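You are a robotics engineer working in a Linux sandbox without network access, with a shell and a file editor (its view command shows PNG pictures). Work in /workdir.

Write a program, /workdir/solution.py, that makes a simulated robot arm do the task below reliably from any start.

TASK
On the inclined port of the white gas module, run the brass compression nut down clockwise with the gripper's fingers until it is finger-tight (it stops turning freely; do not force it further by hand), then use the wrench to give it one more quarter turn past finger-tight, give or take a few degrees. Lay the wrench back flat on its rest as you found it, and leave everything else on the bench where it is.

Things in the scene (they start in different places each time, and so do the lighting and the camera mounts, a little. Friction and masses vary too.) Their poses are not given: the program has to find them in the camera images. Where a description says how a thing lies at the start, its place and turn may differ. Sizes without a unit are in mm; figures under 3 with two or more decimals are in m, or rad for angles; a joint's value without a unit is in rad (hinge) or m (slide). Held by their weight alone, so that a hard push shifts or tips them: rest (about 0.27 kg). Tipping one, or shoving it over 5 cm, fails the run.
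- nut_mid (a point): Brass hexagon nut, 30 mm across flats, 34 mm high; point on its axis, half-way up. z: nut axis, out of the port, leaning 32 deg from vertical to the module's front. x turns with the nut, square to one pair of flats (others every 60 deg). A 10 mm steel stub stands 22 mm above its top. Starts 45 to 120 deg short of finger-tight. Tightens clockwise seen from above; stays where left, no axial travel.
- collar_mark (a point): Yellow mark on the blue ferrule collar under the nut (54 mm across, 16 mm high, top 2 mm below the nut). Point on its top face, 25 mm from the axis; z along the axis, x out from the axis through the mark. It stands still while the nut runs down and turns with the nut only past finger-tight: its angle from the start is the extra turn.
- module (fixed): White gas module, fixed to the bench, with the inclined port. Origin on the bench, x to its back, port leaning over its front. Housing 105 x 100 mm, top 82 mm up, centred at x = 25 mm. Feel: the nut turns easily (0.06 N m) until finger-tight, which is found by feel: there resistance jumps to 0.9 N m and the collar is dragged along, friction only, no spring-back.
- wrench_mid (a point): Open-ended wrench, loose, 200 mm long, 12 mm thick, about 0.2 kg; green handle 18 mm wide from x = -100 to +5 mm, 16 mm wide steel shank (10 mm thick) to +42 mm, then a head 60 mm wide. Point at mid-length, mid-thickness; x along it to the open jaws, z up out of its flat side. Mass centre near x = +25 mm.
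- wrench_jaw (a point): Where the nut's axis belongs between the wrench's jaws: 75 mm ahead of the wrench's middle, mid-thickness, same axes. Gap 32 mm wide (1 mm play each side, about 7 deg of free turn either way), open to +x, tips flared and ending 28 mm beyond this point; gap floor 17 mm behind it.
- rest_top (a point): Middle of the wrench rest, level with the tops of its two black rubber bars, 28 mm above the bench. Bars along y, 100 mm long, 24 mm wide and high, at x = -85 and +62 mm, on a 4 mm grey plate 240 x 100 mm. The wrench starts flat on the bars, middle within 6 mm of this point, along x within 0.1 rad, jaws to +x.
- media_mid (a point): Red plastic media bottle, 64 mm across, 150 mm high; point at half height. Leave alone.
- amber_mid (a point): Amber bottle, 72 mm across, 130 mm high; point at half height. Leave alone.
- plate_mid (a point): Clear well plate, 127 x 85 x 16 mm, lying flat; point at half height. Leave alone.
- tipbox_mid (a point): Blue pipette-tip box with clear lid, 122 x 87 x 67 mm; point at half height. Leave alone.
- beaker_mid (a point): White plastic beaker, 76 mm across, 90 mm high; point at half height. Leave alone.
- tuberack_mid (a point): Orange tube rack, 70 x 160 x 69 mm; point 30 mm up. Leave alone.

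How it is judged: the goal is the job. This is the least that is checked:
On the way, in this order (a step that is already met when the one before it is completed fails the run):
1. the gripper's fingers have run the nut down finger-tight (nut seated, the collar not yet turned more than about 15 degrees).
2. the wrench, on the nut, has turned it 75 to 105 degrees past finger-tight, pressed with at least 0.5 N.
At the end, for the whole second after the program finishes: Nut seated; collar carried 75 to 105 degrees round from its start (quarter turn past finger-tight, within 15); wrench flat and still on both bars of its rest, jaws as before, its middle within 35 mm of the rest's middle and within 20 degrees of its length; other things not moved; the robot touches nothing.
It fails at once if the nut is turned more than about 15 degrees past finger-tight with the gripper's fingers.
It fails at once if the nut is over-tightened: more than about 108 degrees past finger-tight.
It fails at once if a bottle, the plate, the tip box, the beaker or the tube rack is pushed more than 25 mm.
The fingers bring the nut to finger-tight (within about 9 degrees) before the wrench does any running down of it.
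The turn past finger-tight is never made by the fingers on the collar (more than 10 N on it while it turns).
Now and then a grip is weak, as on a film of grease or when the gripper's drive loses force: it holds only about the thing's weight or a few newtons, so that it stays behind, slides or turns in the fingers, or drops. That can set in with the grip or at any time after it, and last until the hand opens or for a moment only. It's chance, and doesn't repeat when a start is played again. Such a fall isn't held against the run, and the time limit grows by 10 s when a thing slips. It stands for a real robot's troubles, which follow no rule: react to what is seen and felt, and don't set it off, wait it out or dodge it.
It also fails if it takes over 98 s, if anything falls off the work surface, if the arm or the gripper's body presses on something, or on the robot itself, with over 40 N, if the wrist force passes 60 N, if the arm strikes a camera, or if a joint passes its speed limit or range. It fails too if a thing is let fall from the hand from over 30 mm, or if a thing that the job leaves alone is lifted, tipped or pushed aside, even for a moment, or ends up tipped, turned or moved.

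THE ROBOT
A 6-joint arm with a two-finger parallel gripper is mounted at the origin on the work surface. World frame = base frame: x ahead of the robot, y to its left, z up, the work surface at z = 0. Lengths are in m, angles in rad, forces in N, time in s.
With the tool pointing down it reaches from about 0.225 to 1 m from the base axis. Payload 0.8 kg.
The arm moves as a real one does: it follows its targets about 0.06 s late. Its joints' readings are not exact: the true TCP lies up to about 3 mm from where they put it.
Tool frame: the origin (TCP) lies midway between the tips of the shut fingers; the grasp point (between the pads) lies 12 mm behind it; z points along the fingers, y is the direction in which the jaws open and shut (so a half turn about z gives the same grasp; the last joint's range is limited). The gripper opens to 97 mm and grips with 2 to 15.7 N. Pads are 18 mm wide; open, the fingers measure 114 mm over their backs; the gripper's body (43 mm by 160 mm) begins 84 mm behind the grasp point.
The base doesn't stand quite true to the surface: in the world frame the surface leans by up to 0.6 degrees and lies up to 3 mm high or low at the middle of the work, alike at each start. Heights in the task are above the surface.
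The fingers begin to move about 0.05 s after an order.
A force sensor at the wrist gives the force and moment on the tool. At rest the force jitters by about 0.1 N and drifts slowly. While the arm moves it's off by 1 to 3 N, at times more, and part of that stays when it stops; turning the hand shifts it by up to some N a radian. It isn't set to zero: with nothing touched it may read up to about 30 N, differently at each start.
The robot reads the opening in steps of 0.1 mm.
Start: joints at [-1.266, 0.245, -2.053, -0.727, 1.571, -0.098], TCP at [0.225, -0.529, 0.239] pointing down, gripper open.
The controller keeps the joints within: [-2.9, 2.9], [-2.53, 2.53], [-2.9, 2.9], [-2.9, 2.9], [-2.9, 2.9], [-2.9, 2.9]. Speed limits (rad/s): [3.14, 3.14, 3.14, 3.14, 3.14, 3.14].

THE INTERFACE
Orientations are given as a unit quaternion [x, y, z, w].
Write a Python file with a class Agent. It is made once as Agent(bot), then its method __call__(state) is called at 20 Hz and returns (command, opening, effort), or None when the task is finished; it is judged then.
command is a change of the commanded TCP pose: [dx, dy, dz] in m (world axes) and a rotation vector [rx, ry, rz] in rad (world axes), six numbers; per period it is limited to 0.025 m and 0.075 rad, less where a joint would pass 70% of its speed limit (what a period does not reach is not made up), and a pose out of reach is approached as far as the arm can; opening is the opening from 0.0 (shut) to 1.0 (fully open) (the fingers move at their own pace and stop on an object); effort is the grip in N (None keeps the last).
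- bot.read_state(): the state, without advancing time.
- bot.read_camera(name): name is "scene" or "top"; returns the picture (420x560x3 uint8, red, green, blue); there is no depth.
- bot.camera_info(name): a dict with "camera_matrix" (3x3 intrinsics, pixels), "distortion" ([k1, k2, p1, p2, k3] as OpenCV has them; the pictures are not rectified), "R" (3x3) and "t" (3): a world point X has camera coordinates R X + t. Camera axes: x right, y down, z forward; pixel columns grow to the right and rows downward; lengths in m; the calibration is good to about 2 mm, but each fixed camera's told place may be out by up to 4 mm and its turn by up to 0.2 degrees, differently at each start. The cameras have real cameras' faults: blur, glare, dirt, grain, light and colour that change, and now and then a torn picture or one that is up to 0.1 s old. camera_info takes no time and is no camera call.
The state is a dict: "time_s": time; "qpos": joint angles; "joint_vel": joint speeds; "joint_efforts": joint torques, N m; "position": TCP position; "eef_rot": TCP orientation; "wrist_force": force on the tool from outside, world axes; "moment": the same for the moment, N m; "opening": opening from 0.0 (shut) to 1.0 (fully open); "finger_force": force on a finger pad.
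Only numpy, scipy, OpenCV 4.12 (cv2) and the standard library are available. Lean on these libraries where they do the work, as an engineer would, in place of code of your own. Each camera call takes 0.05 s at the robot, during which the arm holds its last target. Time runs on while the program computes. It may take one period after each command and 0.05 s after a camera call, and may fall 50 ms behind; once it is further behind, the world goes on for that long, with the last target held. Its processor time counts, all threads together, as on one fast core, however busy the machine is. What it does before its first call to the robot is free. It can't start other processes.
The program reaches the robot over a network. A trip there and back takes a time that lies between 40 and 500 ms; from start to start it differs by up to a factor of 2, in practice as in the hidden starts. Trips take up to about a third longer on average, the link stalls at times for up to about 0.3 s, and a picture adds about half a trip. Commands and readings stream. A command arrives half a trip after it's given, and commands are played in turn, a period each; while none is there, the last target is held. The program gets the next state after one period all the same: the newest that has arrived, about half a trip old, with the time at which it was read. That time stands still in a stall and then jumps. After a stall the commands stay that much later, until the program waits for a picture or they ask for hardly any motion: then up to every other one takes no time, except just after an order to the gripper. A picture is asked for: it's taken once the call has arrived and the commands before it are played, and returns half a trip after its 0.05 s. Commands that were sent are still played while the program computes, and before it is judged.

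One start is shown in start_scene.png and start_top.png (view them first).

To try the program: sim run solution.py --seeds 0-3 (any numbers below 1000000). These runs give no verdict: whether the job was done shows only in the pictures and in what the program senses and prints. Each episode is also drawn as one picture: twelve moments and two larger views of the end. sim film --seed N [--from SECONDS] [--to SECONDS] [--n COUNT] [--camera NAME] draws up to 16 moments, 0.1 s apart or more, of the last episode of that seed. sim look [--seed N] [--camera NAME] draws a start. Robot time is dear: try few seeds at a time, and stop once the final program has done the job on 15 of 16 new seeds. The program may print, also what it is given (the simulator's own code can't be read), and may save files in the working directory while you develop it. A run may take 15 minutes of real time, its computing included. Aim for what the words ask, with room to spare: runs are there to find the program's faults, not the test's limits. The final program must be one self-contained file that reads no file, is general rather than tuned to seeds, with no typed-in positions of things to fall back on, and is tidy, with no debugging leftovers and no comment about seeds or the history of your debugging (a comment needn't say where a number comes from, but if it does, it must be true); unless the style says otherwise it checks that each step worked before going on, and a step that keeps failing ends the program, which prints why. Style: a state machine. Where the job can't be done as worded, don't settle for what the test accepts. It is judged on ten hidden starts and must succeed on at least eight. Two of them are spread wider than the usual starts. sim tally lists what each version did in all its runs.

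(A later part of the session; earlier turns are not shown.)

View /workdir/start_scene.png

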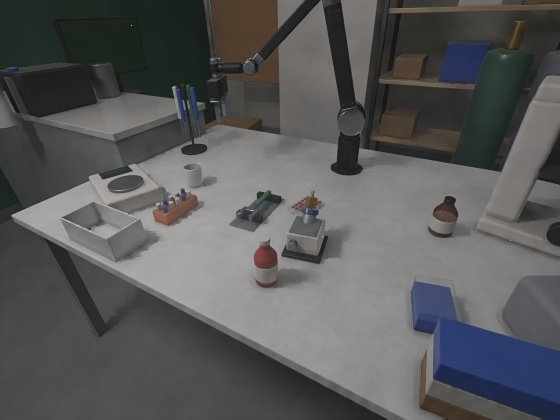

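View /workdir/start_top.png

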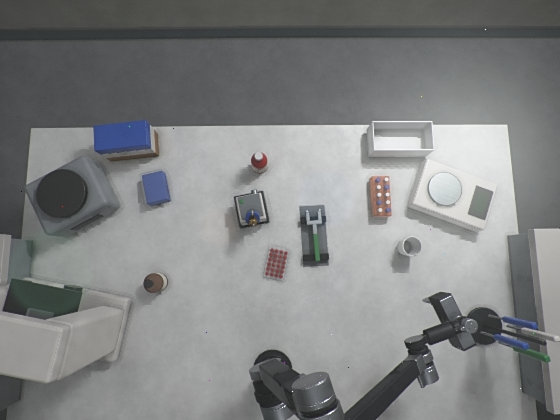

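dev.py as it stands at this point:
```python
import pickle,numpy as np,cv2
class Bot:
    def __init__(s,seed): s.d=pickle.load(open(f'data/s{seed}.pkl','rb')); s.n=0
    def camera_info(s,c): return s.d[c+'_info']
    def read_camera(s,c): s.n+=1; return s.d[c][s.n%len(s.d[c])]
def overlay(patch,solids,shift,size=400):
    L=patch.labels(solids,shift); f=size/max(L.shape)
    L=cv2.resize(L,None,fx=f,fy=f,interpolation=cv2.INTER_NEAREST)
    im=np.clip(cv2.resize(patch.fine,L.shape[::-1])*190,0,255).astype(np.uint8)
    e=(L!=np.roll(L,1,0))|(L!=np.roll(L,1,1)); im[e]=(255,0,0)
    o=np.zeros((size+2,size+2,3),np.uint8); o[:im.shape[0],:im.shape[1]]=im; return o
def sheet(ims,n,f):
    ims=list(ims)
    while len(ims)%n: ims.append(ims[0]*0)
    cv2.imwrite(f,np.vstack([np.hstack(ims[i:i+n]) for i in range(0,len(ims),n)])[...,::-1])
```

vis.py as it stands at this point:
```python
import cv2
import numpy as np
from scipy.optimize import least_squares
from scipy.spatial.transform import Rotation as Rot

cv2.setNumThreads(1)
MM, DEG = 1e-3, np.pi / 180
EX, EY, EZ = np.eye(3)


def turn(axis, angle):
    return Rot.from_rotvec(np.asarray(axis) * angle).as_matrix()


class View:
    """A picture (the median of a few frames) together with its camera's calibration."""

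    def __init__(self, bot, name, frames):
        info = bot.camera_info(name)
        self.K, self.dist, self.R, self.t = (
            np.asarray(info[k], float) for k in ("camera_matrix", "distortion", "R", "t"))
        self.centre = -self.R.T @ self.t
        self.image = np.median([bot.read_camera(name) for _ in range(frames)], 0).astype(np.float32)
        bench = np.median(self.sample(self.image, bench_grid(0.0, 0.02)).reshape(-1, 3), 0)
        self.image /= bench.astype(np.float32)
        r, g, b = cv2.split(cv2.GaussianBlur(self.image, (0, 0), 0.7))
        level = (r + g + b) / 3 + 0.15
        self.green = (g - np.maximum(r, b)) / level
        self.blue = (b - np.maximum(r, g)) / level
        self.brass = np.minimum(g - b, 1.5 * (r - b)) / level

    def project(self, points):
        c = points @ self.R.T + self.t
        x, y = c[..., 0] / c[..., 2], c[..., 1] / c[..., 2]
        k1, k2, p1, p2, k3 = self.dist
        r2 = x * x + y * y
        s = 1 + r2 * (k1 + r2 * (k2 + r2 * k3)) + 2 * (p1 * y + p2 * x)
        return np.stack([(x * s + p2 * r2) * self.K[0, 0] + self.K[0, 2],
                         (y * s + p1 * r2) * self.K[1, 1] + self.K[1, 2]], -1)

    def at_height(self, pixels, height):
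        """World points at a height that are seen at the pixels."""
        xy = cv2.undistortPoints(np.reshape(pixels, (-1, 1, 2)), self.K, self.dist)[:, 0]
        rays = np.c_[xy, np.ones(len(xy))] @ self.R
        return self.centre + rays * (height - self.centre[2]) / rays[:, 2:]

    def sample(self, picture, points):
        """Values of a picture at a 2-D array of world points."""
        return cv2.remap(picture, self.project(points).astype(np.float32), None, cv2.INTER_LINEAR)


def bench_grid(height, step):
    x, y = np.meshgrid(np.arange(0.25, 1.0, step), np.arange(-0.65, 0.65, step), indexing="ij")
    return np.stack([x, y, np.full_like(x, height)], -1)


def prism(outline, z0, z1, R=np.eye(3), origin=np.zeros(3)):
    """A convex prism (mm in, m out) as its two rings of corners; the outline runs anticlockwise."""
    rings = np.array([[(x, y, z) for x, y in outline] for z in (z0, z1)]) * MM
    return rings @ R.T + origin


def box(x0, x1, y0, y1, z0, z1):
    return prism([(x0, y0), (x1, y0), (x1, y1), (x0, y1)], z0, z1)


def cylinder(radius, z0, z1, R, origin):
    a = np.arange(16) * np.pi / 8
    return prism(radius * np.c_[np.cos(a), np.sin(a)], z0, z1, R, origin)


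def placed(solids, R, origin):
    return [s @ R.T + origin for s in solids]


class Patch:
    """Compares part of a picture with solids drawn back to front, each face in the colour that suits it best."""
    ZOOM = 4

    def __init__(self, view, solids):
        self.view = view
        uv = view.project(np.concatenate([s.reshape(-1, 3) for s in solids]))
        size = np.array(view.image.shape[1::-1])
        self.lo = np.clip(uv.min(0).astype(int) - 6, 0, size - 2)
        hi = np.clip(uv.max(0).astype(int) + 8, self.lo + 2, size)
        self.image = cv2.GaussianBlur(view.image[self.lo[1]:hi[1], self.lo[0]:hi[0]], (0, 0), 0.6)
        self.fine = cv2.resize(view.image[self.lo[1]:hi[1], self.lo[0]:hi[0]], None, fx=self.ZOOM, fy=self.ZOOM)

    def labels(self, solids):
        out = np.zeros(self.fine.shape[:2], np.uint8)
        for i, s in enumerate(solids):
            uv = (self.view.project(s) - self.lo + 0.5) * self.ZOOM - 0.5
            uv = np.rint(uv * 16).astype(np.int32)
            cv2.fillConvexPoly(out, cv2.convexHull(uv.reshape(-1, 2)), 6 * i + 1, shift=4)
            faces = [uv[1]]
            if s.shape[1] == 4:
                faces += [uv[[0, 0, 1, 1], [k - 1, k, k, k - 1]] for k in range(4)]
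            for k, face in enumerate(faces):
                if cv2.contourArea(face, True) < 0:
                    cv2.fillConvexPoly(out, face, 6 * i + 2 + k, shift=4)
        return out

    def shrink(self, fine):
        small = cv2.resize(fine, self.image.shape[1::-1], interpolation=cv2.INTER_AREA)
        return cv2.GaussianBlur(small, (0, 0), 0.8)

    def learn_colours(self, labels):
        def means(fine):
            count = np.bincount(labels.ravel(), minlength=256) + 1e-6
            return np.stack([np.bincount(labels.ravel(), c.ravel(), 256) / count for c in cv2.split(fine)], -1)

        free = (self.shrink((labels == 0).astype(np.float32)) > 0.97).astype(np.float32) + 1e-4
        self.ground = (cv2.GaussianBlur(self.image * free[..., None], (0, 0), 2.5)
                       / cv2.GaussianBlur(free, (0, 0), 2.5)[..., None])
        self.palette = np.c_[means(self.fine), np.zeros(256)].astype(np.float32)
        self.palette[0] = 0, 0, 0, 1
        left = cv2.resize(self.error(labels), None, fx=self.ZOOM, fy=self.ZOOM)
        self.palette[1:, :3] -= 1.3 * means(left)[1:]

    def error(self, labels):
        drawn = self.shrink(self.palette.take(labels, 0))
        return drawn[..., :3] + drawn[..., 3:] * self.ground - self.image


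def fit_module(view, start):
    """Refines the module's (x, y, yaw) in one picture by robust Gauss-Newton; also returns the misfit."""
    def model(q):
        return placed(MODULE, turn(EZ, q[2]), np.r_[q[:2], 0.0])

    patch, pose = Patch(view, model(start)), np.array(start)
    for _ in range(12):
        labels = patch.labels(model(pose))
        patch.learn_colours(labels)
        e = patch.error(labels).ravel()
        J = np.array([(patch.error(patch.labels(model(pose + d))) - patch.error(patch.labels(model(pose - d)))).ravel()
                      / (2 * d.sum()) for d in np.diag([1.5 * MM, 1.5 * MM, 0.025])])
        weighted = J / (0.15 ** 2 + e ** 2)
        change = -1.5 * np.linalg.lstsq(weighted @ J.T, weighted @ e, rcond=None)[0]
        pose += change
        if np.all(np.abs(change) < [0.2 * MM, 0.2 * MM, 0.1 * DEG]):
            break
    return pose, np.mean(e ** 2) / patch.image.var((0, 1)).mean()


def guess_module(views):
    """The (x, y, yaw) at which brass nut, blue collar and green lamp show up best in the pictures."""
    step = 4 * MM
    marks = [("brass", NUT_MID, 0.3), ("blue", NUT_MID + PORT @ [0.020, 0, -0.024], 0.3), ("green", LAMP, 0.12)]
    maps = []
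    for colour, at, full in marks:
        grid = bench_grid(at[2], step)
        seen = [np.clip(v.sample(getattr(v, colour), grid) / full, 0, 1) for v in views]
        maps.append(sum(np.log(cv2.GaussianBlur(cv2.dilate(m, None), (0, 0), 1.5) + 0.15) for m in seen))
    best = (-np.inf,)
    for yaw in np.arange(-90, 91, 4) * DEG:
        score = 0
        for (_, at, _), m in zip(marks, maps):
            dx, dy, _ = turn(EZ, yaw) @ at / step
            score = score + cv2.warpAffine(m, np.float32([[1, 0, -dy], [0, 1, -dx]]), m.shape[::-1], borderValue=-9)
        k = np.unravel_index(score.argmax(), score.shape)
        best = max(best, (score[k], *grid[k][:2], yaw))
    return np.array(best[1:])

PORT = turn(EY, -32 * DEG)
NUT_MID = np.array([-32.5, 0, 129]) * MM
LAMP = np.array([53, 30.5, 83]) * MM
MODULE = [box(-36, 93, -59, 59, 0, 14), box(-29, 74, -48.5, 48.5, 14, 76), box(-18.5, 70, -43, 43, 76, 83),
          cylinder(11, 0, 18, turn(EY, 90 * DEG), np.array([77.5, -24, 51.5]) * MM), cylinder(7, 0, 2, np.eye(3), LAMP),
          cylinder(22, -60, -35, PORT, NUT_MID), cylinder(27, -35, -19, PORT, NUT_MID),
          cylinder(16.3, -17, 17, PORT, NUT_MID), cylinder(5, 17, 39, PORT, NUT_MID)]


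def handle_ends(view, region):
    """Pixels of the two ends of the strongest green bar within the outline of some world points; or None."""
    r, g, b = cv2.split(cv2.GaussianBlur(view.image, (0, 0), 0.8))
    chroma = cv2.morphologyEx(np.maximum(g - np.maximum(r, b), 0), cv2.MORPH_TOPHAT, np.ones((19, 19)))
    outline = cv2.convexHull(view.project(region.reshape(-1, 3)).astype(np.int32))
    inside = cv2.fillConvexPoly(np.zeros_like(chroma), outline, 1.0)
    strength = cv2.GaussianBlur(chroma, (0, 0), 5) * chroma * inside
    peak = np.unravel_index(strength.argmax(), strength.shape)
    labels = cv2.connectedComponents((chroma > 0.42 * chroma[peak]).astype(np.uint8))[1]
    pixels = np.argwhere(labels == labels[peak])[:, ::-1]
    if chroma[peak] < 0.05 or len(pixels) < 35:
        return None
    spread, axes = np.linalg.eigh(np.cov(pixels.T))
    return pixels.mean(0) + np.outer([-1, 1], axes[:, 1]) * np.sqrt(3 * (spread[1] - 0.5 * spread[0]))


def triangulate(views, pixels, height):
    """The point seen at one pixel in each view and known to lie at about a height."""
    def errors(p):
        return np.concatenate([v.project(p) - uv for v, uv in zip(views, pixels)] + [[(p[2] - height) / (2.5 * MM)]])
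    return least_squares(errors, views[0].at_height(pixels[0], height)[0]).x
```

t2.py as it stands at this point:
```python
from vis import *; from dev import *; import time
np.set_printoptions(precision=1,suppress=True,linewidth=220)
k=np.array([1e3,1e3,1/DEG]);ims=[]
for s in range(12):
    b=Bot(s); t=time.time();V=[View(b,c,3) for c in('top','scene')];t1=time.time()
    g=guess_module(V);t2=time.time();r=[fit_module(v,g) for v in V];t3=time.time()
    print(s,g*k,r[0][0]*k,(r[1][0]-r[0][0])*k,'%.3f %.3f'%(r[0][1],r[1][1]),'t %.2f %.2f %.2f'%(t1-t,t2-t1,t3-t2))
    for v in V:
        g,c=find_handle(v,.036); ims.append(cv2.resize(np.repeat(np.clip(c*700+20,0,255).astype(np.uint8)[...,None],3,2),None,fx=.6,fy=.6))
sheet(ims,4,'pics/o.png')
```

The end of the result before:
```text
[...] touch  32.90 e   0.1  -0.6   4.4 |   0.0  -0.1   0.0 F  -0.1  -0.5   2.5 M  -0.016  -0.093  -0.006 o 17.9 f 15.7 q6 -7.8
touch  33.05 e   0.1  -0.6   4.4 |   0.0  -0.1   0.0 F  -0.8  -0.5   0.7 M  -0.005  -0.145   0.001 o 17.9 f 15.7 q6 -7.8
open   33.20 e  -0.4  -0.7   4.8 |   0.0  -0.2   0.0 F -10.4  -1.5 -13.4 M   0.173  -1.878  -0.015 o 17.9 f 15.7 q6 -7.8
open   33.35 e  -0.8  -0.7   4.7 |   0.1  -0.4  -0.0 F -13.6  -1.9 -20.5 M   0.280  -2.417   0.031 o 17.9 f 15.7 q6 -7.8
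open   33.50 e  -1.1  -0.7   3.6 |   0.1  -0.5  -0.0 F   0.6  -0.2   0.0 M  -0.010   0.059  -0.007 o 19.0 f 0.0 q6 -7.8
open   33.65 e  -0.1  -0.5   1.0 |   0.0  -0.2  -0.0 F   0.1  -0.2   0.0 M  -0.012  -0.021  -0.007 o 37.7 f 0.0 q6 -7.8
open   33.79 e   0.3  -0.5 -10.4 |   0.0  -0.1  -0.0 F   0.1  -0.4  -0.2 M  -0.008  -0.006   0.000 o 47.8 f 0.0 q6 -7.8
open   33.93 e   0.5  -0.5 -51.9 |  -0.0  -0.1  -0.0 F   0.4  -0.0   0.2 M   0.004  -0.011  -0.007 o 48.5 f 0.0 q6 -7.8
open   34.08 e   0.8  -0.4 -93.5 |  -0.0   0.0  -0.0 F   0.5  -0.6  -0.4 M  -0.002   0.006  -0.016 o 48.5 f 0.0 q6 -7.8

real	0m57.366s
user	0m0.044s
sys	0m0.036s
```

```bash
cd /workdir; cat > solution.py <<'E'
"""Run the gas module's nut down finger-tight, add a quarter turn with the wrench, lay the wrench back.

The cameras find the module and the wrench to within a few millimetres; the nut's exact centre and
the angle of its flats are felt with the fingers. Agent is a state machine: each state is a generator
that yields once per control period and returns the next state.

Angles about the port are anticlockwise seen from above, zero towards the module's back,
so tightening makes them smaller.
"""
import cv2
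import numpy as np
from scipy.optimize import least_squares
from scipy.spatial.transform import Rotation

cv2.setNumThreads(1)

MM, DEG = 1e-3, np.pi / 180
EX, EY, EZ = np.eye(3)

# Robot
PERIOD = 0.05
STROKE = 97 * MM
PAD_DEPTH = 12 * MM                  # grasp point behind the finger tips
DOWN = np.diag([1.0, -1.0, -1.0])    # tool axes when it points down a frame's z
MAX_TWIST = 152 * DEG                # of the hand against the arm, inside the last joint's range
TRAVEL_HEIGHT = 0.20                 # clears the bottles and the port
PARK_RADIUS = 0.32                   # the arm is out of the top camera's way

# Nut
FLATS = 30 * MM
NUT_GRIP = 8.0                       # so light that the fingers cam open long before the collar drags
SEATED_TORQUE = 0.18
LOADED_TORQUE = 0.55
EXTRA_TURN = 90 * DEG

# Wrench; lengths run along it from its middle
HANDLE = np.array([-100, 5]) * MM
BALANCE = 23 * MM
JAW = 75 * MM
JAW_PLAY = 7.5 * DEG
JAW_LIFT = 3 * MM                    # jaws above the nut's middle, away from the collar
STANDOFF = 42 * MM                   # jaw point to the nut's axis before sliding on
REST_HEIGHT = 34 * MM                # of the wrench's mid-plane on the rest
WRENCH_GRIP = 15.7


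# ---------------------------------------------------------------- geometry

def turn(axis, angle):
    return Rotation.from_rotvec(np.asarray(axis) * angle).as_matrix()


def rotvec(R):
    return Rotation.from_matrix(R).as_rotvec()


def wrap(angle, period=2 * np.pi):
    return (angle + period / 2) % period - period / 2


def heading(v):
    return np.arctan2(v[1], v[0])


def tilt_and_twist(p, R):
    """A tool pose's tilt from straight down (rotation vector) and its twist against the arm's direction."""
    tilt = Rotation.align_vectors([-R[:, 2]], [EZ])[0]
    return tilt.as_rotvec(), wrap(heading(tilt.inv().apply(R[:, 0])) - heading(p))


def prism(outline, z0, z1, R=np.eye(3), origin=np.zeros(3)):
    """A convex prism (mm in, m out) as its two rings of corners; the outline runs anticlockwise."""
    return np.array([[(x, y, z) for x, y in outline] for z in (z0, z1)]) * MM @ R.T + origin


def box(x0, x1, y0, y1, z0, z1):
    return prism([(x0, y0), (x1, y0), (x1, y1), (x0, y1)], z0, z1)


def cylinder(radius, z0, z1, R, origin):
    a = np.arange(16) * np.pi / 8
    return prism(radius * np.c_[np.cos(a), np.sin(a)], z0, z1, R, origin)


def lattice(xs, ys, zs):
    """All combinations of the coordinates (mm in, m out), one point to a row."""
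    return np.stack(np.meshgrid(xs, ys, zs), -1).reshape(-1, 3) * MM


def bench_grid(height, step):
    x, y = np.meshgrid(np.arange(0.2, 0.95, step), np.arange(-0.6, 0.6, step), indexing="ij")
    return np.stack([x, y, np.full_like(x, height)], -1)


# The module as it looks, in its own frame: base, housing, lid, knob, lamp, boss, collar, nut, stub.
PORT = turn(EY, -32 * DEG)
NUT_MID = np.array([-32.5, 0, 129]) * MM
LAMP = np.array([53, 30.5, 83]) * MM
MODULE = [box(-36, 93, -59, 59, 0, 14), box(-29, 74, -48.5, 48.5, 14, 76), box(-18.5, 70, -43, 43, 76, 83),
          cylinder(11, 0, 18, turn(EY, 90 * DEG), np.array([77.5, -24, 51.5]) * MM),
          cylinder(7, 0, 2, np.eye(3), LAMP),
          cylinder(22, -60, -35, PORT, NUT_MID), cylinder(27, -35, -19, PORT, NUT_MID),
          cylinder(16.3, -17, 17, PORT, NUT_MID), cylinder(5, 17, 39, PORT, NUT_MID)]


# ---------------------------------------------------------------- vision

class View:
    """A picture (median of a few frames, scaled so that the bench is 1) with its camera's calibration."""

    def __init__(self, bot, name, shift=np.zeros(2)):
        info = bot.camera_info(name)
        self.K, self.dist, self.R, self.t = (
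            np.array(info[k], float) for k in ("camera_matrix", "distortion", "R", "t"))
        self.K[:2, 2] += shift
        self.image = np.median([bot.read_camera(name) for _ in range(3)], 0).astype(np.float32)
        self.image /= np.median(self.sample(self.image, bench_grid(0.0, 0.02)), (0, 1)) + 1

    def project(self, points):
        c = points @ self.R.T + self.t
        x, y = c[..., 0] / c[..., 2], c[..., 1] / c[..., 2]
        k1, k2, p1, p2, k3 = self.dist
        r2 = x * x + y * y
        s = 1 + r2 * (k1 + r2 * (k2 + r2 * k3)) + 2 * (p1 * y + p2 * x)
        return np.stack([x * s + p2 * r2, y * s + p1 * r2], -1) * np.diag(self.K)[:2] + self.K[:2, 2]

    def at_height(self, pixels, height):
        """The world points at a height that are seen at the pixels."""
        xy = cv2.undistortPoints(np.reshape(pixels, (-1, 1, 2)), self.K, self.dist)[:, 0]
        eye, rays = -self.R.T @ self.t, np.c_[xy, np.ones(len(xy))] @ self.R
        return eye + rays * (height - eye[2]) / rays[:, 2:]

    def sample(self, picture, points):
        """A picture's values at a 2-D array of world points."""
        return cv2.remap(picture, self.project(points).astype(np.float32), None, cv2.INTER_LINEAR)

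    def tints(self):
        """How brassy, blue and green each pixel is."""
        r, g, b = cv2.split(cv2.GaussianBlur(self.image, (0, 0), 0.7))
        excess = [np.minimum(g - b, 1.5 * (r - b)), b - np.maximum(r, g), g - np.maximum(r, b)]
        return np.array(excess) / ((r + g + b) / 3 + 0.15)

    def clutter(self):
        """1 in and around the outlines of things, 0 on plain bench."""
        smooth = cv2.GaussianBlur(self.image, (0, 0), 1.2)
        edges = np.abs(smooth - cv2.GaussianBlur(smooth, (0, 0), 2.0)).mean(2) > 0.025
        filled = cv2.morphologyEx(edges.astype(np.uint8), cv2.MORPH_CLOSE,
                                  cv2.getStructuringElement(cv2.MORPH_ELLIPSE, (15, 15)))
        return cv2.GaussianBlur(cv2.dilate(filled, None).astype(np.float32), (0, 0), 2.0)


def guess_module(views):
    """The module's (x, y, yaw) at which brass nut, blue collar and green lamp show up best."""
    step = 4 * MM
    marks = [NUT_MID, NUT_MID + PORT @ [0.020, 0, -0.024], LAMP]
    tints = [v.tints() for v in views]
    maps = []
    for k, full in enumerate([0.3, 0.3, 0.12]):
        grid = bench_grid(marks[k][2], step)
        seen = [np.clip(v.sample(t[k], grid) / full, 0, 1) for v, t in zip(views, tints)]
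        maps.append(sum(np.log(cv2.GaussianBlur(cv2.dilate(m, None), (0, 0), 1.5) + 0.15) for m in seen))
    best = (-np.inf,)
    for yaw in np.arange(-90, 91, 4) * DEG:
        score = 0
        for mark, m in zip(marks, maps):
            dx, dy, _ = turn(EZ, yaw) @ mark / step
            score = score + cv2.warpAffine(m, np.float32([[1, 0, -dy], [0, 1, -dx]]), m.shape[::-1], borderValue=-9)
        k = np.unravel_index(score.argmax(), score.shape)
        best = max(best, (score[k], *grid[k][:2], yaw))
    return np.array(best[1:])


class ModuleFit:
    """Refines the module's (x, y, yaw) in one picture by drawing it, each face in the colour that suits best."""
    ZOOM = 4

    def __init__(self, view, start):
        self.view, self.pose = view, np.array(start)
        uv = np.concatenate([s.reshape(-1, 2) for s in self.corners(start)])
        size = np.array(view.image.shape[1::-1])
        self.lo = np.clip(uv.min(0).astype(int) - 6, 0, size - 2)
        hi = np.clip(uv.max(0).astype(int) + 8, self.lo + 2, size)
        crop = view.image[self.lo[1]:hi[1], self.lo[0]:hi[0]]
        self.image, self.fine = cv2.GaussianBlur(crop, (0, 0), 0.6), self.enlarge(crop)
        for _ in range(12):
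            faces = self.draw(self.pose)
            self.learn_colours(faces)
            e = self.error(faces).ravel()
            J = np.array([(self.error(self.draw(self.pose + d)) - self.error(self.draw(self.pose - d))).ravel()
                          / (2 * d.sum()) for d in np.diag([1.5 * MM, 1.5 * MM, 1.5 * DEG])])
            weighted = J / (0.15 ** 2 + e ** 2)
            change = -1.5 * np.linalg.lstsq(weighted @ J.T, weighted @ e, rcond=None)[0]
            self.pose += change
            if np.all(np.abs(change) < [0.2 * MM, 0.2 * MM, 0.1 * DEG]):
                break
        self.nut_pixel = self.pixels(NUT_MID, self.pose)

    def pixels(self, points, pose):
        return self.view.project(points @ turn(EZ, pose[2]).T + [pose[0], pose[1], 0])

    def corners(self, pose):
        return [self.pixels(solid, pose) for solid in MODULE]

    def draw(self, pose):
        """An enlarged picture of face numbers, 0 for the background."""
        out = np.zeros(self.fine.shape[:2], np.uint8)
        for i, uv in enumerate(self.corners(pose)):
            uv = np.rint(((uv - self.lo + 0.5) * self.ZOOM - 0.5) * 16).astype(np.int32)
            cv2.fillConvexPoly(out, cv2.convexHull(uv.reshape(-1, 2)), 6 * i + 1, shift=4)
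            sides = [uv[[0, 0, 1, 1], [k - 1, k, k, k - 1]] for k in range(4) if uv.shape[1] == 4]
            for k, face in enumerate([uv[1], *sides]):
                if cv2.contourArea(face, True) < 0:
                    cv2.fillConvexPoly(out, face, 6 * i + 2 + k, shift=4)
        return out

    def enlarge(self, picture):
        return cv2.resize(picture, None, fx=self.ZOOM, fy=self.ZOOM)

    def shrink(self, fine):
        return cv2.GaussianBlur(cv2.resize(fine, self.image.shape[1::-1], interpolation=cv2.INTER_AREA), (0, 0), 0.8)

    def learn_colours(self, faces):
        def means(fine):
            count = np.bincount(faces.ravel(), minlength=256) + 1e-6
            return np.stack([np.bincount(faces.ravel(), c.ravel(), 256) / count for c in cv2.split(fine)], -1)

        free = (self.shrink((faces == 0).astype(np.float32)) > 0.97).astype(np.float32) + 1e-4
        self.ground = (cv2.GaussianBlur(self.image * free[..., None], (0, 0), 2.5)
                       / cv2.GaussianBlur(free, (0, 0), 2.5)[..., None])
        self.palette = np.c_[means(self.fine), np.zeros(256)].astype(np.float32)
        self.palette[0] = 0, 0, 0, 1        # the fourth channel is the background's share
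        self.palette[1:, :3] -= 1.3 * means(self.enlarge(self.error(faces)))[1:]

    def error(self, faces):
        drawn = self.shrink(self.palette.take(faces, 0))
        return drawn[..., :3] + drawn[..., 3:] * self.ground - self.image


def find_nut(views):
    """The nut's middle, the port's axes and the nut's pixel in each view; None if the views disagree."""
    start = guess_module(views)
    top, scene = fits = [ModuleFit(v, start) for v in views]
    if np.any(np.abs(top.pose - scene.pose) > [28 * MM, 22 * MM, 4 * DEG]):
        return None

    def errors(p):
        return np.concatenate([f.view.project(p) - f.nut_pixel for f in fits] + [(p - NUT_MID)[2:] / (2.5 * MM)])

    nut = least_squares(errors, top.view.at_height(top.nut_pixel, NUT_MID[2])[0]).x
    return nut, turn(EZ, (top.pose[2] + scene.pose[2]) / 2) @ PORT, [f.nut_pixel for f in fits]


def handle_ends(view, region):
    """Pixels of the two ends of the strongest green bar within the outline of some world points; or None."""
    r, g, b = cv2.split(cv2.GaussianBlur(view.image, (0, 0), 0.8))
    green = cv2.morphologyEx(np.maximum(g - np.maximum(r, b), 0), cv2.MORPH_TOPHAT, np.ones((19, 19)))
    outline = cv2.convexHull(view.project(region.reshape(-1, 3)).astype(np.int32))
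    strength = cv2.GaussianBlur(green, (0, 0), 5) * green * cv2.fillConvexPoly(np.zeros_like(green), outline, 1.0)
    peak = np.unravel_index(strength.argmax(), strength.shape)
    blobs = cv2.connectedComponents((green > 0.35 * green[peak]).astype(np.uint8))[1]
    pixels = np.argwhere(blobs == blobs[peak])[:, ::-1]
    if green[peak] < 0.03 or len(pixels) < 35:
        return None
    spread, axes = np.linalg.eigh(np.cov(pixels.T))
    return pixels.mean(0) + np.outer([-1, 1], axes[:, 1]) * np.sqrt(3 * (spread[1] - 0.5 * spread[0]))


def find_wrench(views, evidence, height, leeway):
    """The wrench's middle and axes, from its green handle; None if that is not seen whole.

    It is expected within about `leeway` of `height`. Its head is taken to be at the end of the
    handle beyond which `evidence`, a picture from the top camera, is larger."""
    top, scene = views
    top_ends = handle_ends(top, bench_grid(height, 0.05))
    if top_ends is None:
        return None
    a, b = top.at_height(top_ends, height)
    if not 70 * MM < np.linalg.norm(b - a) < 125 * MM:
        return None
    head = lattice(range(45, 96, 5), range(-28, 29, 4), [0]) - HANDLE.mean() * EX
    ahead, behind = (top.sample(evidence, (head @ turn(EZ, heading(d)).T + (a + b) / 2)[None]).mean()
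                     for d in (b - a, a - b))
    if behind > ahead:
        a, b, top_ends = b, a, top_ends[::-1]
    scene_ends = handle_ends(scene, (a + b) / 2 + lattice([-60, 60], [-60, 60], [-30, 90]))

    def axes(q):
        return turn(EZ, q[3]) @ turn(EY, q[4])

    def errors(q, both):
        ends = q[:3] + np.outer(HANDLE - HANDLE.mean(), axes(q)[:, 0])
        out = [(top.project(ends) - top_ends).ravel(), (ends[:, 2] - height) / leeway]
        if both:
            out.append(0.5 * min(((scene.project(ends) - e).ravel() for e in (scene_ends, scene_ends[::-1])),
                                 key=np.linalg.norm))
        return np.concatenate(out)

    start = np.r_[(a + b) / 2, heading(b - a), 0]
    fit = least_squares(errors, start, args=(scene_ends is not None,))
    if fit.cost > 4:        # the handle is partly hidden from the scene camera
        fit = least_squares(errors, start, args=(False,))
    return fit.x[:3] - HANDLE.mean() * axes(fit.x)[:, 0], axes(fit.x)


# ---------------------------------------------------------------- motion

class Failure(Exception):
    """The job cannot go on."""


class Dropped(Exception):
    """The wrench has left the fingers."""


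class Arm:
    """The commanded pose (p, R), the latest readings, and motions as generators that yield once a period."""

    def __init__(self, state):
        self.time = -1.0
        self.zero = np.zeros(6)
        self.read(state)
        self.p, self.R = self.sent = self.position, self.axes
        self.width, self.effort = STROKE, NUT_GRIP
        self.holding = False

    def read(self, state):
        self.fresh, self.time = state["time_s"] > self.time, state["time_s"]
        self.position = np.array(state["position"])
        self.axes = Rotation.from_quat(state["eef_rot"]).as_matrix()
        self.speed = np.abs(state["joint_vel"]).max()
        self.gap, self.squeeze = state["opening"] * STROKE, state["finger_force"]
        self.load = np.r_[state["wrist_force"], state["moment"]]
        self.force, self.moment = np.split(self.load - self.zero, 2)

    def command(self):
        (p, R), self.sent = self.sent, (self.p, self.R)
        return np.r_[self.p - p, rotvec(self.R @ R.T)], self.width / STROKE, self.effort

    def tick(self):
        yield
        if self.holding and self.gap < 8 * MM:
            self.holding = False
            raise Dropped

    def reading(self):
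        """Waits for new readings, so that nothing done by feel goes on blind while the link stalls."""
        yield from self.tick()
        while not self.fresh:
            yield from self.tick()

    def tare(self):
        loads = []
        for _ in range(3):
            yield from self.reading()
            loads.append(self.load)
        self.zero = np.mean(loads, 0)
        self.force, self.moment = np.zeros((2, 3))

    def arrived(self, distance=3 * MM, angle=1 * DEG):
        return (np.linalg.norm(self.p - self.position) < distance
                and np.linalg.norm(rotvec(self.R @ self.axes.T)) < angle)

    def settle(self):
        for n in range(20):
            yield from self.reading()
            if self.speed < 0.02 and n >= (3 if self.arrived() else 12):
                return

    def glide(self, p, R, speed=0.42):
        """Commands a straight, smooth move that keeps the last joint within its range."""
        p0, R0 = self.p, self.R
        (tilt0, twist0), (tilt1, twist1) = tilt_and_twist(p0, R0), tilt_and_twist(p, R)
        yaw0, yaw1 = twist0 + heading(p0), twist1 + heading(p)
        swing = max(np.linalg.norm(np.r_[tilt1 - tilt0, yaw1 - yaw0]), 0.8 * abs(twist1 - twist0))
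        distance = np.linalg.norm(p - p0)
        duration = max(1.5 * distance / speed, 1.5 * swing / 1.3, np.sqrt(3 * distance), 0.2)
        for u in np.linspace(0, 1, int(duration / PERIOD) + 2)[1:]:
            u = u * u * (3 - 2 * u)
            self.p = p0 + u * (p - p0)
            self.R = turn(tilt0 + u * (tilt1 - tilt0), 1) @ turn(EZ, yaw0 + u * (yaw1 - yaw0)) @ DOWN
            yield from self.tick()

    def move(self, p, R, speed=0.42):
        """Moves through free space and makes up whatever the controller's limits cut off."""
        for _ in range(3):
            yield from self.glide(p, R, speed)
            yield from self.settle()
            if self.arrived(6 * MM, 1.5 * DEG):
                return
            self.p, self.R = self.sent = self.position, self.axes
        raise Failure("the arm does not reach its target")

    def rise(self, height=TRAVEL_HEIGHT):
        if self.p[2] < height:
            yield from self.glide(np.r_[self.p[:2], height], self.R, 0.3)

    def probe(self, direction, distance, speed, limit):
        """Creeps along a direction; returns where the force against it passed the limit, or None."""
        steps = int(np.ceil(distance / speed / PERIOD))
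        for n in range(steps + 7):
            if n < steps:
                self.p = self.p + direction * distance / steps
            yield from self.reading()
            if -self.force @ direction > limit:
                self.p = self.p - direction * np.clip((self.p - self.position) @ direction, 0, 15 * MM)
                return self.position
        return None

    def close(self, effort):
        start, gaps = self.gap, []
        self.width, self.effort = 0.0, effort
        for _ in range(40):
            yield from self.reading()
            gaps.append(self.gap)
            if len(gaps) > 4 and self.gap < start - 2 * MM and np.ptp(gaps[-3:]) < 0.25 * MM:
                return

    def open(self, width):
        self.width, self.holding = width, False
        for _ in range(30):
            yield from self.reading()
            if self.gap > width - 4 * MM:
                return


# ---------------------------------------------------------------- the job

class Agent:
    MAX_VISITS = 6

    def __init__(self, bot):
        self.bot, self.arm, self.program = bot, None, self.run()
        self.first_views = None              # top and scene, before anything was touched
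        self.shifts = np.zeros((2, 2))       # pixel corrections that make the cameras agree with the arm
        self.nut = self.port = None          # the nut's middle and the port's axes
        self.nut_seen = self.nut_pixels = None
        self.touches = []                    # (direction, nut's offset along it from nut_seen, weight)
        self.flats = None                    # a hand angle square to the flats of the finger-tight nut
        self.bite = None                     # the angle at which the wrench goes on
        self.turned = 0.0                    # past finger-tight so far
        self.home = self.wrench = None       # the wrench's (middle, axes) at the start and where it lies now
        self.held = None                     # the same in the tool frame

    def __call__(self, state):
        if self.arm is None:
            self.arm = Arm(state)
            self.start_pose = self.arm.p, self.arm.R
        else:
            self.arm.read(state)
        try:
            next(self.program)
        except StopIteration:
            return None
        return self.arm.command()

    def run(self):
        state, visits = self.survey, []
        try:
            while state:
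                visits.append(state)
                if visits.count(state) > self.MAX_VISITS:
                    raise Failure(f"step '{state.__name__}' keeps failing")
                try:
                    state = yield from state()
                except Dropped:
                    self.say("the wrench has slipped out of the fingers")
                    state = self.back_away
            self.say(f"done: {self.turned / DEG:.0f} deg past finger-tight, wrench back on its rest")
        except Failure as failure:
            self.say(f"giving up: {failure}")

    def say(self, text):
        print(f"[{self.arm.time:5.1f} s] {text}")

    # ---- poses and plans

    @property
    def axis(self):
        return self.port[:, 2]

    @property
    def tightened(self):
        return self.turned > EXTRA_TURN - 5 * DEG

    def look(self):
        return [View(self.bot, name, shift) for name, shift in zip(("top", "scene"), self.shifts)]

    def hand_axes(self, angle):
        return self.port @ turn(EZ, angle) @ DOWN

    def hand_angle(self, near):
        """The hand's measured angle about the port."""
        return near + wrap(heading(self.arm.axes[:, 0] @ self.port) - near)

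    def twist(self, angle):
        """The hand's twist against the arm when it is at the nut, not wrapped."""
        return tilt_and_twist(self.nut, self.hand_axes(0))[1] + angle

    def on_nut(self, angle, lift=0.0):
        """The tool pose for fingers on the nut, with their tips well clear of the collar."""
        return self.nut + (lift - 5 * MM) * self.axis, self.hand_axes(angle)

    def at_port(self, angle, standoff=0.0, lift=0.0):
        """The wrench's pose at the nut. Standing off, its handle is raised to stay clear of the bench."""
        level = self.port @ turn(EZ, angle)
        axes = level @ turn(EY, 10 * DEG * max(np.cos(angle), 0) * max(standoff / STANDOFF - 0.3, 0) / 0.7)
        return self.nut + level @ [-standoff, 0, JAW_LIFT + lift] - JAW * axes[:, 0], axes

    def carrying(self, middle, axes):
        """The tool pose that puts the held wrench at a pose."""
        R = axes @ self.held[1].T
        return middle - R @ self.held[0], R

    def choose_bite(self):
        """Of the six ways onto the nut, the reachable one whose sweep is clearest in both first pictures."""
        sweep = EXTRA_TURN - self.turned + JAW_PLAY
        clutter = [v.clutter() for v in self.first_views]
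        handle = lattice(range(-115, 0, 15), [-20, 0, 20], [-12])

        def cost(bite):
            poses = [self.at_port(a) for a in np.linspace(bite, bite - sweep, 9)]
            poses += [self.at_port(a, STANDOFF) for a in (bite, bite - sweep)]
            points = np.array([handle @ axes.T + middle for middle, axes in poses])
            seen = np.min([v.sample(c, points) for v, c in zip(self.first_views, clutter)], 0)
            blocked = np.mean(seen * (points[..., 2] > 40 * MM) * (points[..., 2] < 155 * MM))
            outwards = abs(points[..., 1].mean()) - abs(self.nut[1])
            return blocked + 0.15 * outwards

        bites = self.flats - self.turned + np.arange(-9, 10) * 60 * DEG
        return min((b for b in bites if self.twist(b) < MAX_TWIST and self.twist(b - sweep) > -MAX_TWIST), key=cost)

    def choose_grasp(self):
        """The tool pose for picking the wrench up: at its balance point unless the module is in the way."""
        middle, axes = self.wrench
        module = np.r_[lattice(range(-28, 79, 15), range(-50, 51, 10), range(10, 83, 12)),
                       np.concatenate([s.reshape(-1, 3) for s in MODULE[3:]])]
        module = (module - NUT_MID) @ PORT @ self.port.T + self.nut
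        hand = np.array([[[0, 0, -48], [11, 30, 48]], [[0, 0, -170], [30, 80, 74]]]) * MM     # centres, half sizes
        options = []
        for along in (BALANCE, -8 * MM, -25 * MM):
            for lean in np.array([0, -20, 20, -35, 35]) * DEG:
                for flip in (0, np.pi):
                    R = axes @ turn(EY, lean) @ turn(EZ, flip) @ DOWN
                    p = middle + along * axes[:, 0] + PAD_DEPTH * R[:, 2]
                    local = (module - p) @ R
                    room = min((np.abs(local - centre) - half).max(1).min() for centre, half in hand)
                    if abs(tilt_and_twist(p, R)[1]) < MAX_TWIST and R[2, 2] < -0.7:
                        options.append((min(room, 8 * MM), -len(options), p, R))
        if not options:
            raise Failure("the wrench lies where it cannot be grasped")
        return max(options)[2:]

    def wrench_is_home(self):
        (middle, axes), (home_middle, home_axes) = self.wrench, self.home
        return (np.linalg.norm((middle - home_middle)[:2]) < 12 * MM
                and abs(wrap(heading(axes[:, 0]) - heading(home_axes[:, 0]))) < 7 * DEG
                and abs(axes[2, 0]) < np.sin(12 * DEG))

    # ---- feeling the nut

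    def feel_centre(self, weight):
        """Adds what the closed fingers tell of the nut's place to a least-squares estimate of it."""
        arm = self.arm
        across = arm.axes[:, 1]
        push = arm.force @ across
        offset = (arm.position - self.nut_seen) @ across + push * 0.08 * MM
        if abs(push) > 1.5 * NUT_GRIP:       # only one finger touches
            offset += np.sign(push) * max(arm.gap - FLATS - 2 * MM, 0) / 2
            weight *= 0.2
        self.touches.append((*(across @ self.port)[:2], offset, weight))
        rows = np.array(self.touches)
        A, weighted = rows[:, :2], rows[:, :2].T * rows[:, 3]
        self.nut = self.nut_seen + self.port[:, :2] @ np.linalg.solve(weighted @ A + 0.3 * np.eye(2), weighted @ rows[:, 2])

    def grip_nut(self, angle, weight):
        """Closes the fingers on the nut and centres the hand on it; returns whether the nut is between them."""
        arm = self.arm
        yield from arm.move(*self.on_nut(angle), 0.15)
        yield from arm.tare()
        yield from arm.close(NUT_GRIP)
        for n in range(30):
            if arm.gap < FLATS - 3 * MM:
                return False
            self.feel_centre(weight)
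            arm.p = self.on_nut(angle)[0]
            yield from arm.reading()
            if n >= 3 and arm.gap < 35.5 * MM and abs(arm.force @ arm.axes[:, 1]) < 1.5 * NUT_GRIP:
                break
        return arm.gap < 37 * MM

    def twist_nut(self, angle, span, rate):
        """Turns the hand clockwise until the nut stays behind and cams the fingers open.

        Returns the hand's last angle, and the angle of the flats if the nut stayed behind against real torque."""
        arm, trace, end = self.arm, [], angle - span
        cammed = False
        for _ in range(int(span / rate / PERIOD) + 8):
            angle = max(angle - rate * PERIOD, end)
            arm.p, arm.R = self.on_nut(angle)
            yield from arm.reading()
            trace.append((self.hand_angle(angle), arm.gap, arm.moment @ self.axis))
            narrowest = min(gap for _, gap, _ in trace)
            if trace[-1][2] < SEATED_TORQUE:
                self.feel_centre(1.0)
            cammed = narrowest < FLATS + 1.2 * MM and arm.gap > max(narrowest + 0.9 * MM, FLATS + 1.4 * MM)
            if cammed or trace[-1][2] > LOADED_TORQUE:
                break
        at, gap, torque = np.mean(trace[-2:], 0)
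        if torque < SEATED_TORQUE or not cammed:
            return angle, None
        return angle, at + (gap - FLATS) / (0.24 * MM / DEG)

    # ---- states

    def survey(self):
        yield
        self.first_views = views = self.look()
        nut = find_nut(views)
        self.home = find_wrench(views, -views[0].image.mean(2), REST_HEIGHT, 1 * MM)
        if nut is None or self.home is None:
            self.say(f"cannot make out the {'module' if nut is None else 'wrench'}")
            return self.survey
        self.nut_seen, self.port, self.nut_pixels = nut
        self.nut = self.nut_seen
        yield from self.arm.glide(*self.on_nut(70 * DEG - self.twist(0), 0.10))
        return self.run_down

    def run_down(self):
        angle = 70 * DEG - self.twist(0)
        yield from self.arm.open(65 * MM)
        if not (yield from self.grip_nut(angle, 1.0)):
            self.say("the nut is not between the fingers")
            self.touches.clear()
            yield from self.arm.open(65 * MM)
            yield from self.arm.glide(*self.on_nut(angle, 0.10))
            yield from self.arm.move(*self.start_pose)
            return self.survey
        _, self.flats = yield from self.twist_nut(angle, 205 * DEG, 35 * DEG)
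        if self.flats is None:
            self.say("the fingers slipped before the nut was felt to seat")
            return self.run_down
        return self.confirm_seated

    def confirm_seated(self):
        """Takes a fresh grip on the flats that the wrench will use and feels that the nut stays put."""
        yield from self.arm.open(55 * MM)
        self.bite = self.choose_bite()
        if not (yield from self.grip_nut(self.bite, 10.0)):
            return self.run_down
        angle, flats = yield from self.twist_nut(self.bite, 14 * DEG, 15 * DEG)
        if flats is None or abs(flats - self.bite) > 6 * DEG:
            self.say("the nut is not seated yet")
            return self.run_down
        self.flats = flats
        self.say("the nut is finger-tight")
        yield from self.arm.open(55 * MM)
        yield from self.grip_nut(flats - 60 * DEG, 10.0)
        yield from self.twist_nut(flats - 60 * DEG, 14 * DEG, 20 * DEG)
        yield from self.arm.open(55 * MM)
        yield from self.arm.glide(self.arm.p + 0.09 * self.axis, self.arm.R)
        return self.align_cameras

    def align_cameras(self):
        """Shifts each picture so that it shows the nut where it was felt, and finds the wrench again."""
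        yield
        for view, pixel, shift in zip(self.first_views, self.nut_pixels, self.shifts):
            shift += pixel - view.project(self.nut)
            view.K[:2, 2] += shift
        darkness = -self.first_views[0].image.mean(2)
        middle, axes = find_wrench(self.first_views, darkness, REST_HEIGHT, 1 * MM) or self.home
        self.home = self.wrench = np.r_[middle[:2], REST_HEIGHT], turn(EZ, heading(axes[:, 0]))
        return self.pick_wrench

    def pick_wrench(self):
        arm = self.arm
        p, R = self.choose_grasp()
        from_home, inwards = self.wrench_is_home(), R[:, 2]
        arm.width = 44 * MM
        above = p - 0.07 * inwards
        yield from arm.glide(np.r_[above[:2], max(above[2], TRAVEL_HEIGHT)], R)
        if from_home:
            yield from arm.move(p, R, 0.3)
        else:
            yield from arm.move(above, R, 0.3)
            yield from arm.tare()
            if (yield from arm.probe(inwards, 0.045, 0.04, 5.0)) is not None or (
                    yield from arm.probe(inwards, 0.030, 0.015, 4.0)) is not None:
                arm.p = arm.p - 1.5 * MM * inwards
                yield from arm.settle()
        yield from arm.close(WRENCH_GRIP)
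        if not 14 * MM < arm.gap < 21 * MM:
            self.say("missed the wrench")
            return self.back_away
        middle, axes = self.wrench
        self.held = (middle - arm.position) @ R * [1, 0, 1], R.T @ axes
        arm.holding = True
        yield from arm.rise()
        return self.fit_wrench if from_home and not self.tightened else self.lay_wrench

    def fit_wrench(self):
        """Slides the jaws over the flats until the floor of the gap is felt to meet the nut."""
        arm = self.arm
        self.bite = self.choose_bite()
        p, R = self.carrying(*self.at_port(self.bite, STANDOFF))
        yield from arm.glide(p + 0.13 * self.axis, R)
        yield from arm.move(p, R, 0.2)
        yield from arm.tare()
        forwards, near = self.at_port(self.bite)[1][:, 0], 8 * MM
        for standoff in np.linspace(STANDOFF, near, 28):
            arm.p, arm.R = self.carrying(*self.at_port(self.bite, standoff))
            yield from arm.reading()
            if -arm.force @ forwards > 6:
                break
        touch = yield from arm.probe(forwards, 2 * near, 0.010, 6.0)
        short = np.inf if touch is None else (self.carrying(*self.at_port(self.bite))[0] - touch) @ forwards
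        if abs(short) > near:
            self.say("the jaws did not go onto the nut")
            return self.withdraw
        self.held = self.held[0] + (short + 1.5 * MM) * self.held[1][:, 0], self.held[1]
        yield from arm.glide(*self.carrying(*self.at_port(self.bite)))
        return self.tighten

    def tighten(self):
        """Swings the wrench about the port. Only what it turns under load counts as turn of the nut."""
        arm, angle, before = self.arm, self.bite, self.turned
        end = self.bite - JAW_PLAY - (EXTRA_TURN - before)
        firm_gap, give, idle = arm.gap, np.zeros(3), 0
        while self.turned < EXTRA_TURN - 1.5 * DEG and idle < 12:
            last = angle
            angle = max(angle - np.clip(2 * (angle - end), 5 * DEG, 25 * DEG) * PERIOD, end - 8 * DEG)
            middle, axes = self.at_port(angle)
            strain = arm.force @ axes * [1, 0, 1]        # along the wrench and along the port: no use for turning
            give = np.clip(give + 0.015 * MM * (strain - np.clip(strain, -4, 4)), -4 * MM, 4 * MM)
            arm.p, arm.R = self.carrying(middle + axes @ give, axes)
            yield from arm.reading()
            lever = arm.position - self.nut
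            torque = (arm.moment + np.cross(lever, arm.force)) @ self.axis
            swung = self.bite - angle - wrap(heading(-lever @ self.port) - angle)
            reached = before + swung - JAW_PLAY
            if arm.gap > firm_gap + 2.5 * MM or np.linalg.norm(arm.force) > 42 or reached > self.turned + 14 * DEG:
                self.say(f"the wrench is not turning the nut, at {self.turned / DEG:.0f} deg")
                break
            if torque > LOADED_TORQUE:
                self.turned = max(self.turned, reached)
            idle += angle == last
        self.bite -= self.turned - before + 2 * DEG
        yield from arm.glide(*self.carrying(*self.at_port(self.bite)))
        yield from arm.settle()
        return self.withdraw

    def withdraw(self):
        yield from self.arm.glide(*self.carrying(*self.at_port(self.bite, STANDOFF)), 0.06)
        yield from self.arm.glide(*self.carrying(*self.at_port(self.bite, STANDOFF, 0.13)), 0.25)
        return self.lay_wrench

    def lay_wrench(self):
        """Lowers the wrench until the rest is felt to bear it, and lets go."""
        arm = self.arm
        p, R = self.carrying(*self.home)
        yield from arm.glide(np.r_[p[:2], TRAVEL_HEIGHT], R)
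        yield from arm.move(p + 12 * MM * EZ, R, 0.25)
        yield from arm.tare()
        yield from arm.probe(-EZ, 26 * MM, 0.012, 7.0)
        yield from arm.settle()
        return self.back_away

    def back_away(self):
        arm = self.arm
        yield from arm.open(44 * MM)
        if np.linalg.norm(arm.p - self.nut) < 0.13:
            yield from arm.glide(arm.p - 0.06 * arm.R[:, 2], arm.R)
        yield from arm.rise()
        out = turn(EZ, heading(arm.p))
        yield from arm.move(out @ [PARK_RADIUS, 0, TRAVEL_HEIGHT + 0.03], out @ DOWN)
        return self.inspect

    def inspect(self):
        """Looks where the wrench lies and decides what is left to do."""
        views = self.look()
        change = np.abs(views[0].image - self.first_views[0].image).mean(2)
        head = self.home[0] + lattice([0, 130], [-55, 55], [0]) @ self.home[1].T
        cv2.fillConvexPoly(change, cv2.convexHull(views[0].project(head).astype(np.int32)), 0.2)
        self.wrench = find_wrench(views, change, 25 * MM, 40 * MM)
        if self.wrench is None:
            self.say("cannot see the wrench")
            yield from self.arm.move(*self.start_pose)
            return self.inspect
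        if not self.wrench_is_home():
            self.say("the wrench is not in its place")
            return self.pick_wrench
        middle, axes = self.wrench
        self.wrench = np.r_[middle[:2], REST_HEIGHT], turn(EZ, heading(axes[:, 0]))
        return None if self.tightened else self.pick_wrench
E
cat > hook.py <<'E'

import pickle as _pk, time as _tm
_A=Agent
class _Bot:
    def __init__(s,b): s.b=b; s.pics=[]
    def camera_info(s,n): return s.b.camera_info(n)
    def read_camera(s,n):
        im=s.b.read_camera(n); s.pics.append((n,im)); return im
class Agent(_A):
    def __init__(s,bot):
        super().__init__(_Bot(bot)); s.log=[]; s.mem={}
    def fault(s,tag,out): return out
    def __call__(s,st):
        try: out=super().__call__(st)
        except Exception:
            import traceback; print(traceback.format_exc()); out=None
        g=s.program; names=[]
        while g is not None and hasattr(g,'gi_code'): names.append(g.gi_code.co_name); g=g.gi_yieldfrom
        tag='.'.join(n for n in names[1:] if n not in('tick','reading'))
        s.log.append((tag,st,s.arm.p,s.arm.R,s.arm.zero,s.turned,s.nut))
        if out is None or st['time_s']>97:
            f='/workdir/data/r_%d.pkl'%_tm.time_ns()
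            _pk.dump(dict(log=s.log,pics=s.bot.pics,info={c:s.bot.camera_info(c) for c in('top','scene')},**{k:getattr(s,k) for k in('nut','port','nut_seen','shifts','touches','flats','bite','turned','home','wrench','held')}),open(f,'wb'));print('FILE',f)
            return None
        return s.fault(tag,out)
E
cat > go.sh <<'E'
#!/bin/bash
cat solution.py hook.py $2 > dbg.py
sim run dbg.py --seeds $1 > log.txt; grep -v -e FILE -e printed: log.txt | sed 's/(forces smoothed.*limit)//'
awk '/^seed/{s=$2;sub(":","",s)} /FILE/{system("mv "$2" data/r"s".pkl")}' log.txt
E
chmod +x go.sh
cat > sh.py <<'E'
import pickle,sys,numpy as np,re
from scipy.spatial.transform import Rotation as Rot
d=pickle.load(open(f'data/r{sys.argv[1]}.pkl','rb'));L=d['log'];n=int(sys.argv[3])
f=lambda v,n=1:' '.join(f'{x:.{n}f}' for x in v)
a=d['port'][:,2]
t0,t1=(float(sys.argv[4]),float(sys.argv[5])) if len(sys.argv)>4 else (0,999)
for i,(tag,st,p,R,z,tu,nut) in enumerate(L):
    if i%n or not re.search(sys.argv[2],tag) or not t0<=st['time_s']<=t1: continue
    Rm=Rot.from_quat(st['eef_rot']).as_matrix();F=st['wrist_force']-z[:3];M=st['moment']-z[3:]
    x=Rm[:,0]@d['port'];l=(d['nut']-st['position'])@d['port']
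    print(f"{tag[-12:]} {st['time_s']:.2f} e",f((p-st['position'])@R*1e3),'|F',f(F@R),'|M',f(M@R,2),'|o %.1f f %.1f th %.1f ph %.1f r %.1f tq %.2f tu %.1f'%(st['opening']*97,st['finger_force'],np.degrees(np.arctan2(x[1],x[0])),np.degrees(np.arctan2(l[1],l[0])),np.hypot(*l[:2])*1e3,(M+np.cross(st['position']-d['nut'],F))@a,np.degrees(tu)))
E
cat > t3.py <<'E'
from solution import *; from dev import *; import time
ims=[]
for s in range(12):
    A=Agent(Bot(s)); A.first_views=V=A.look(); A.nut,A.port,_=find_nut(V); A.wrench=w=find_wrench(V,-V[0].image.mean(2),REST_HEIGHT,MM)
    t=time.time();A.choose_grasp();t1=time.time()-t
    o=[]
    for fl in (0,15,30,45):
        A.flats=fl*DEG; t=time.time(); o.append(round(A.choose_bite()/DEG))
    print(s,A.nut.round(3),w[0].round(4),round(heading(w[1][:,0])/DEG,1),o,round(A.twist(0)/DEG),round(t1,3),round(time.time()-t,3))
    g=bench_grid(.07,.003); im=V[0].sample(V[0].image,g)*170; im[...,0]+=120*np.min([v.sample(v.clutter(),g) for v in V],0)
    ims.append(np.clip(im,0,255).astype(np.uint8)[::-1,::-1])
sheet(ims,4,'pics/o.png')
E
OMP_NUM_THREADS=1 python3 t3.py
```

View /workdir/pics/o.png

```text
0 [0.678 0.127 0.131] [ 0.6013 -0.0803  0.0342] 12.0 [0, 15, 30, 45] -27 0.024 0.049
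1 [ 0.454 -0.14   0.129] [0.5481 0.3124 0.034 ] -5.1 [60, 75, 30, 45] 33 0.022 0.052
2 [0.494 0.082 0.13 ] [ 0.5742 -0.1864  0.034 ] -15.5 [0, 15, -30, -15] -24 0.023 0.076
3 [ 0.584 -0.275  0.13 ] [0.577  0.1725 0.0341] -12.2 [0, -45, -30, -15] 28 0.018 0.059
4 [0.596 0.264 0.129] [ 0.5389 -0.1125  0.0341] -11.3 [120, 135, 150, 165] -38 0.025 0.077
5 [ 0.616 -0.255  0.13 ] [0.5341 0.3257 0.0341] -17.1 [0, 15, 30, -15] 15 0.015 0.057
6 [0.482 0.234 0.128] [ 0.5688 -0.1422  0.034 ] -11.3 [120, 135, 90, 105] -30 0.02 0.063
7 [ 0.509 -0.261  0.13 ] [0.6573 0.119  0.0341] 8.2 [0, 15, 30, -15] 18 0.018 0.059
8 [0.529 0.261 0.128] [ 0.6295 -0.2116  0.0341] -7.3 [120, 135, 150, 105] -17 0.023 0.062
9 [ 0.488 -0.298  0.13 ] [0.5754 0.2476 0.0342] 8.6 [0, -45, -30, -15] 41 0.017 0.058
10 [0.597 0.216 0.129] [ 0.591  -0.26    0.0341] 12.5 [0, 75, 90, 45] -32 0.018 0.054
11 [0.564 0.251 0.128] [ 0.4512 -0.262   0.0341] -10.5 [180, 135, 150, 165] -40 0.016 0.052
```

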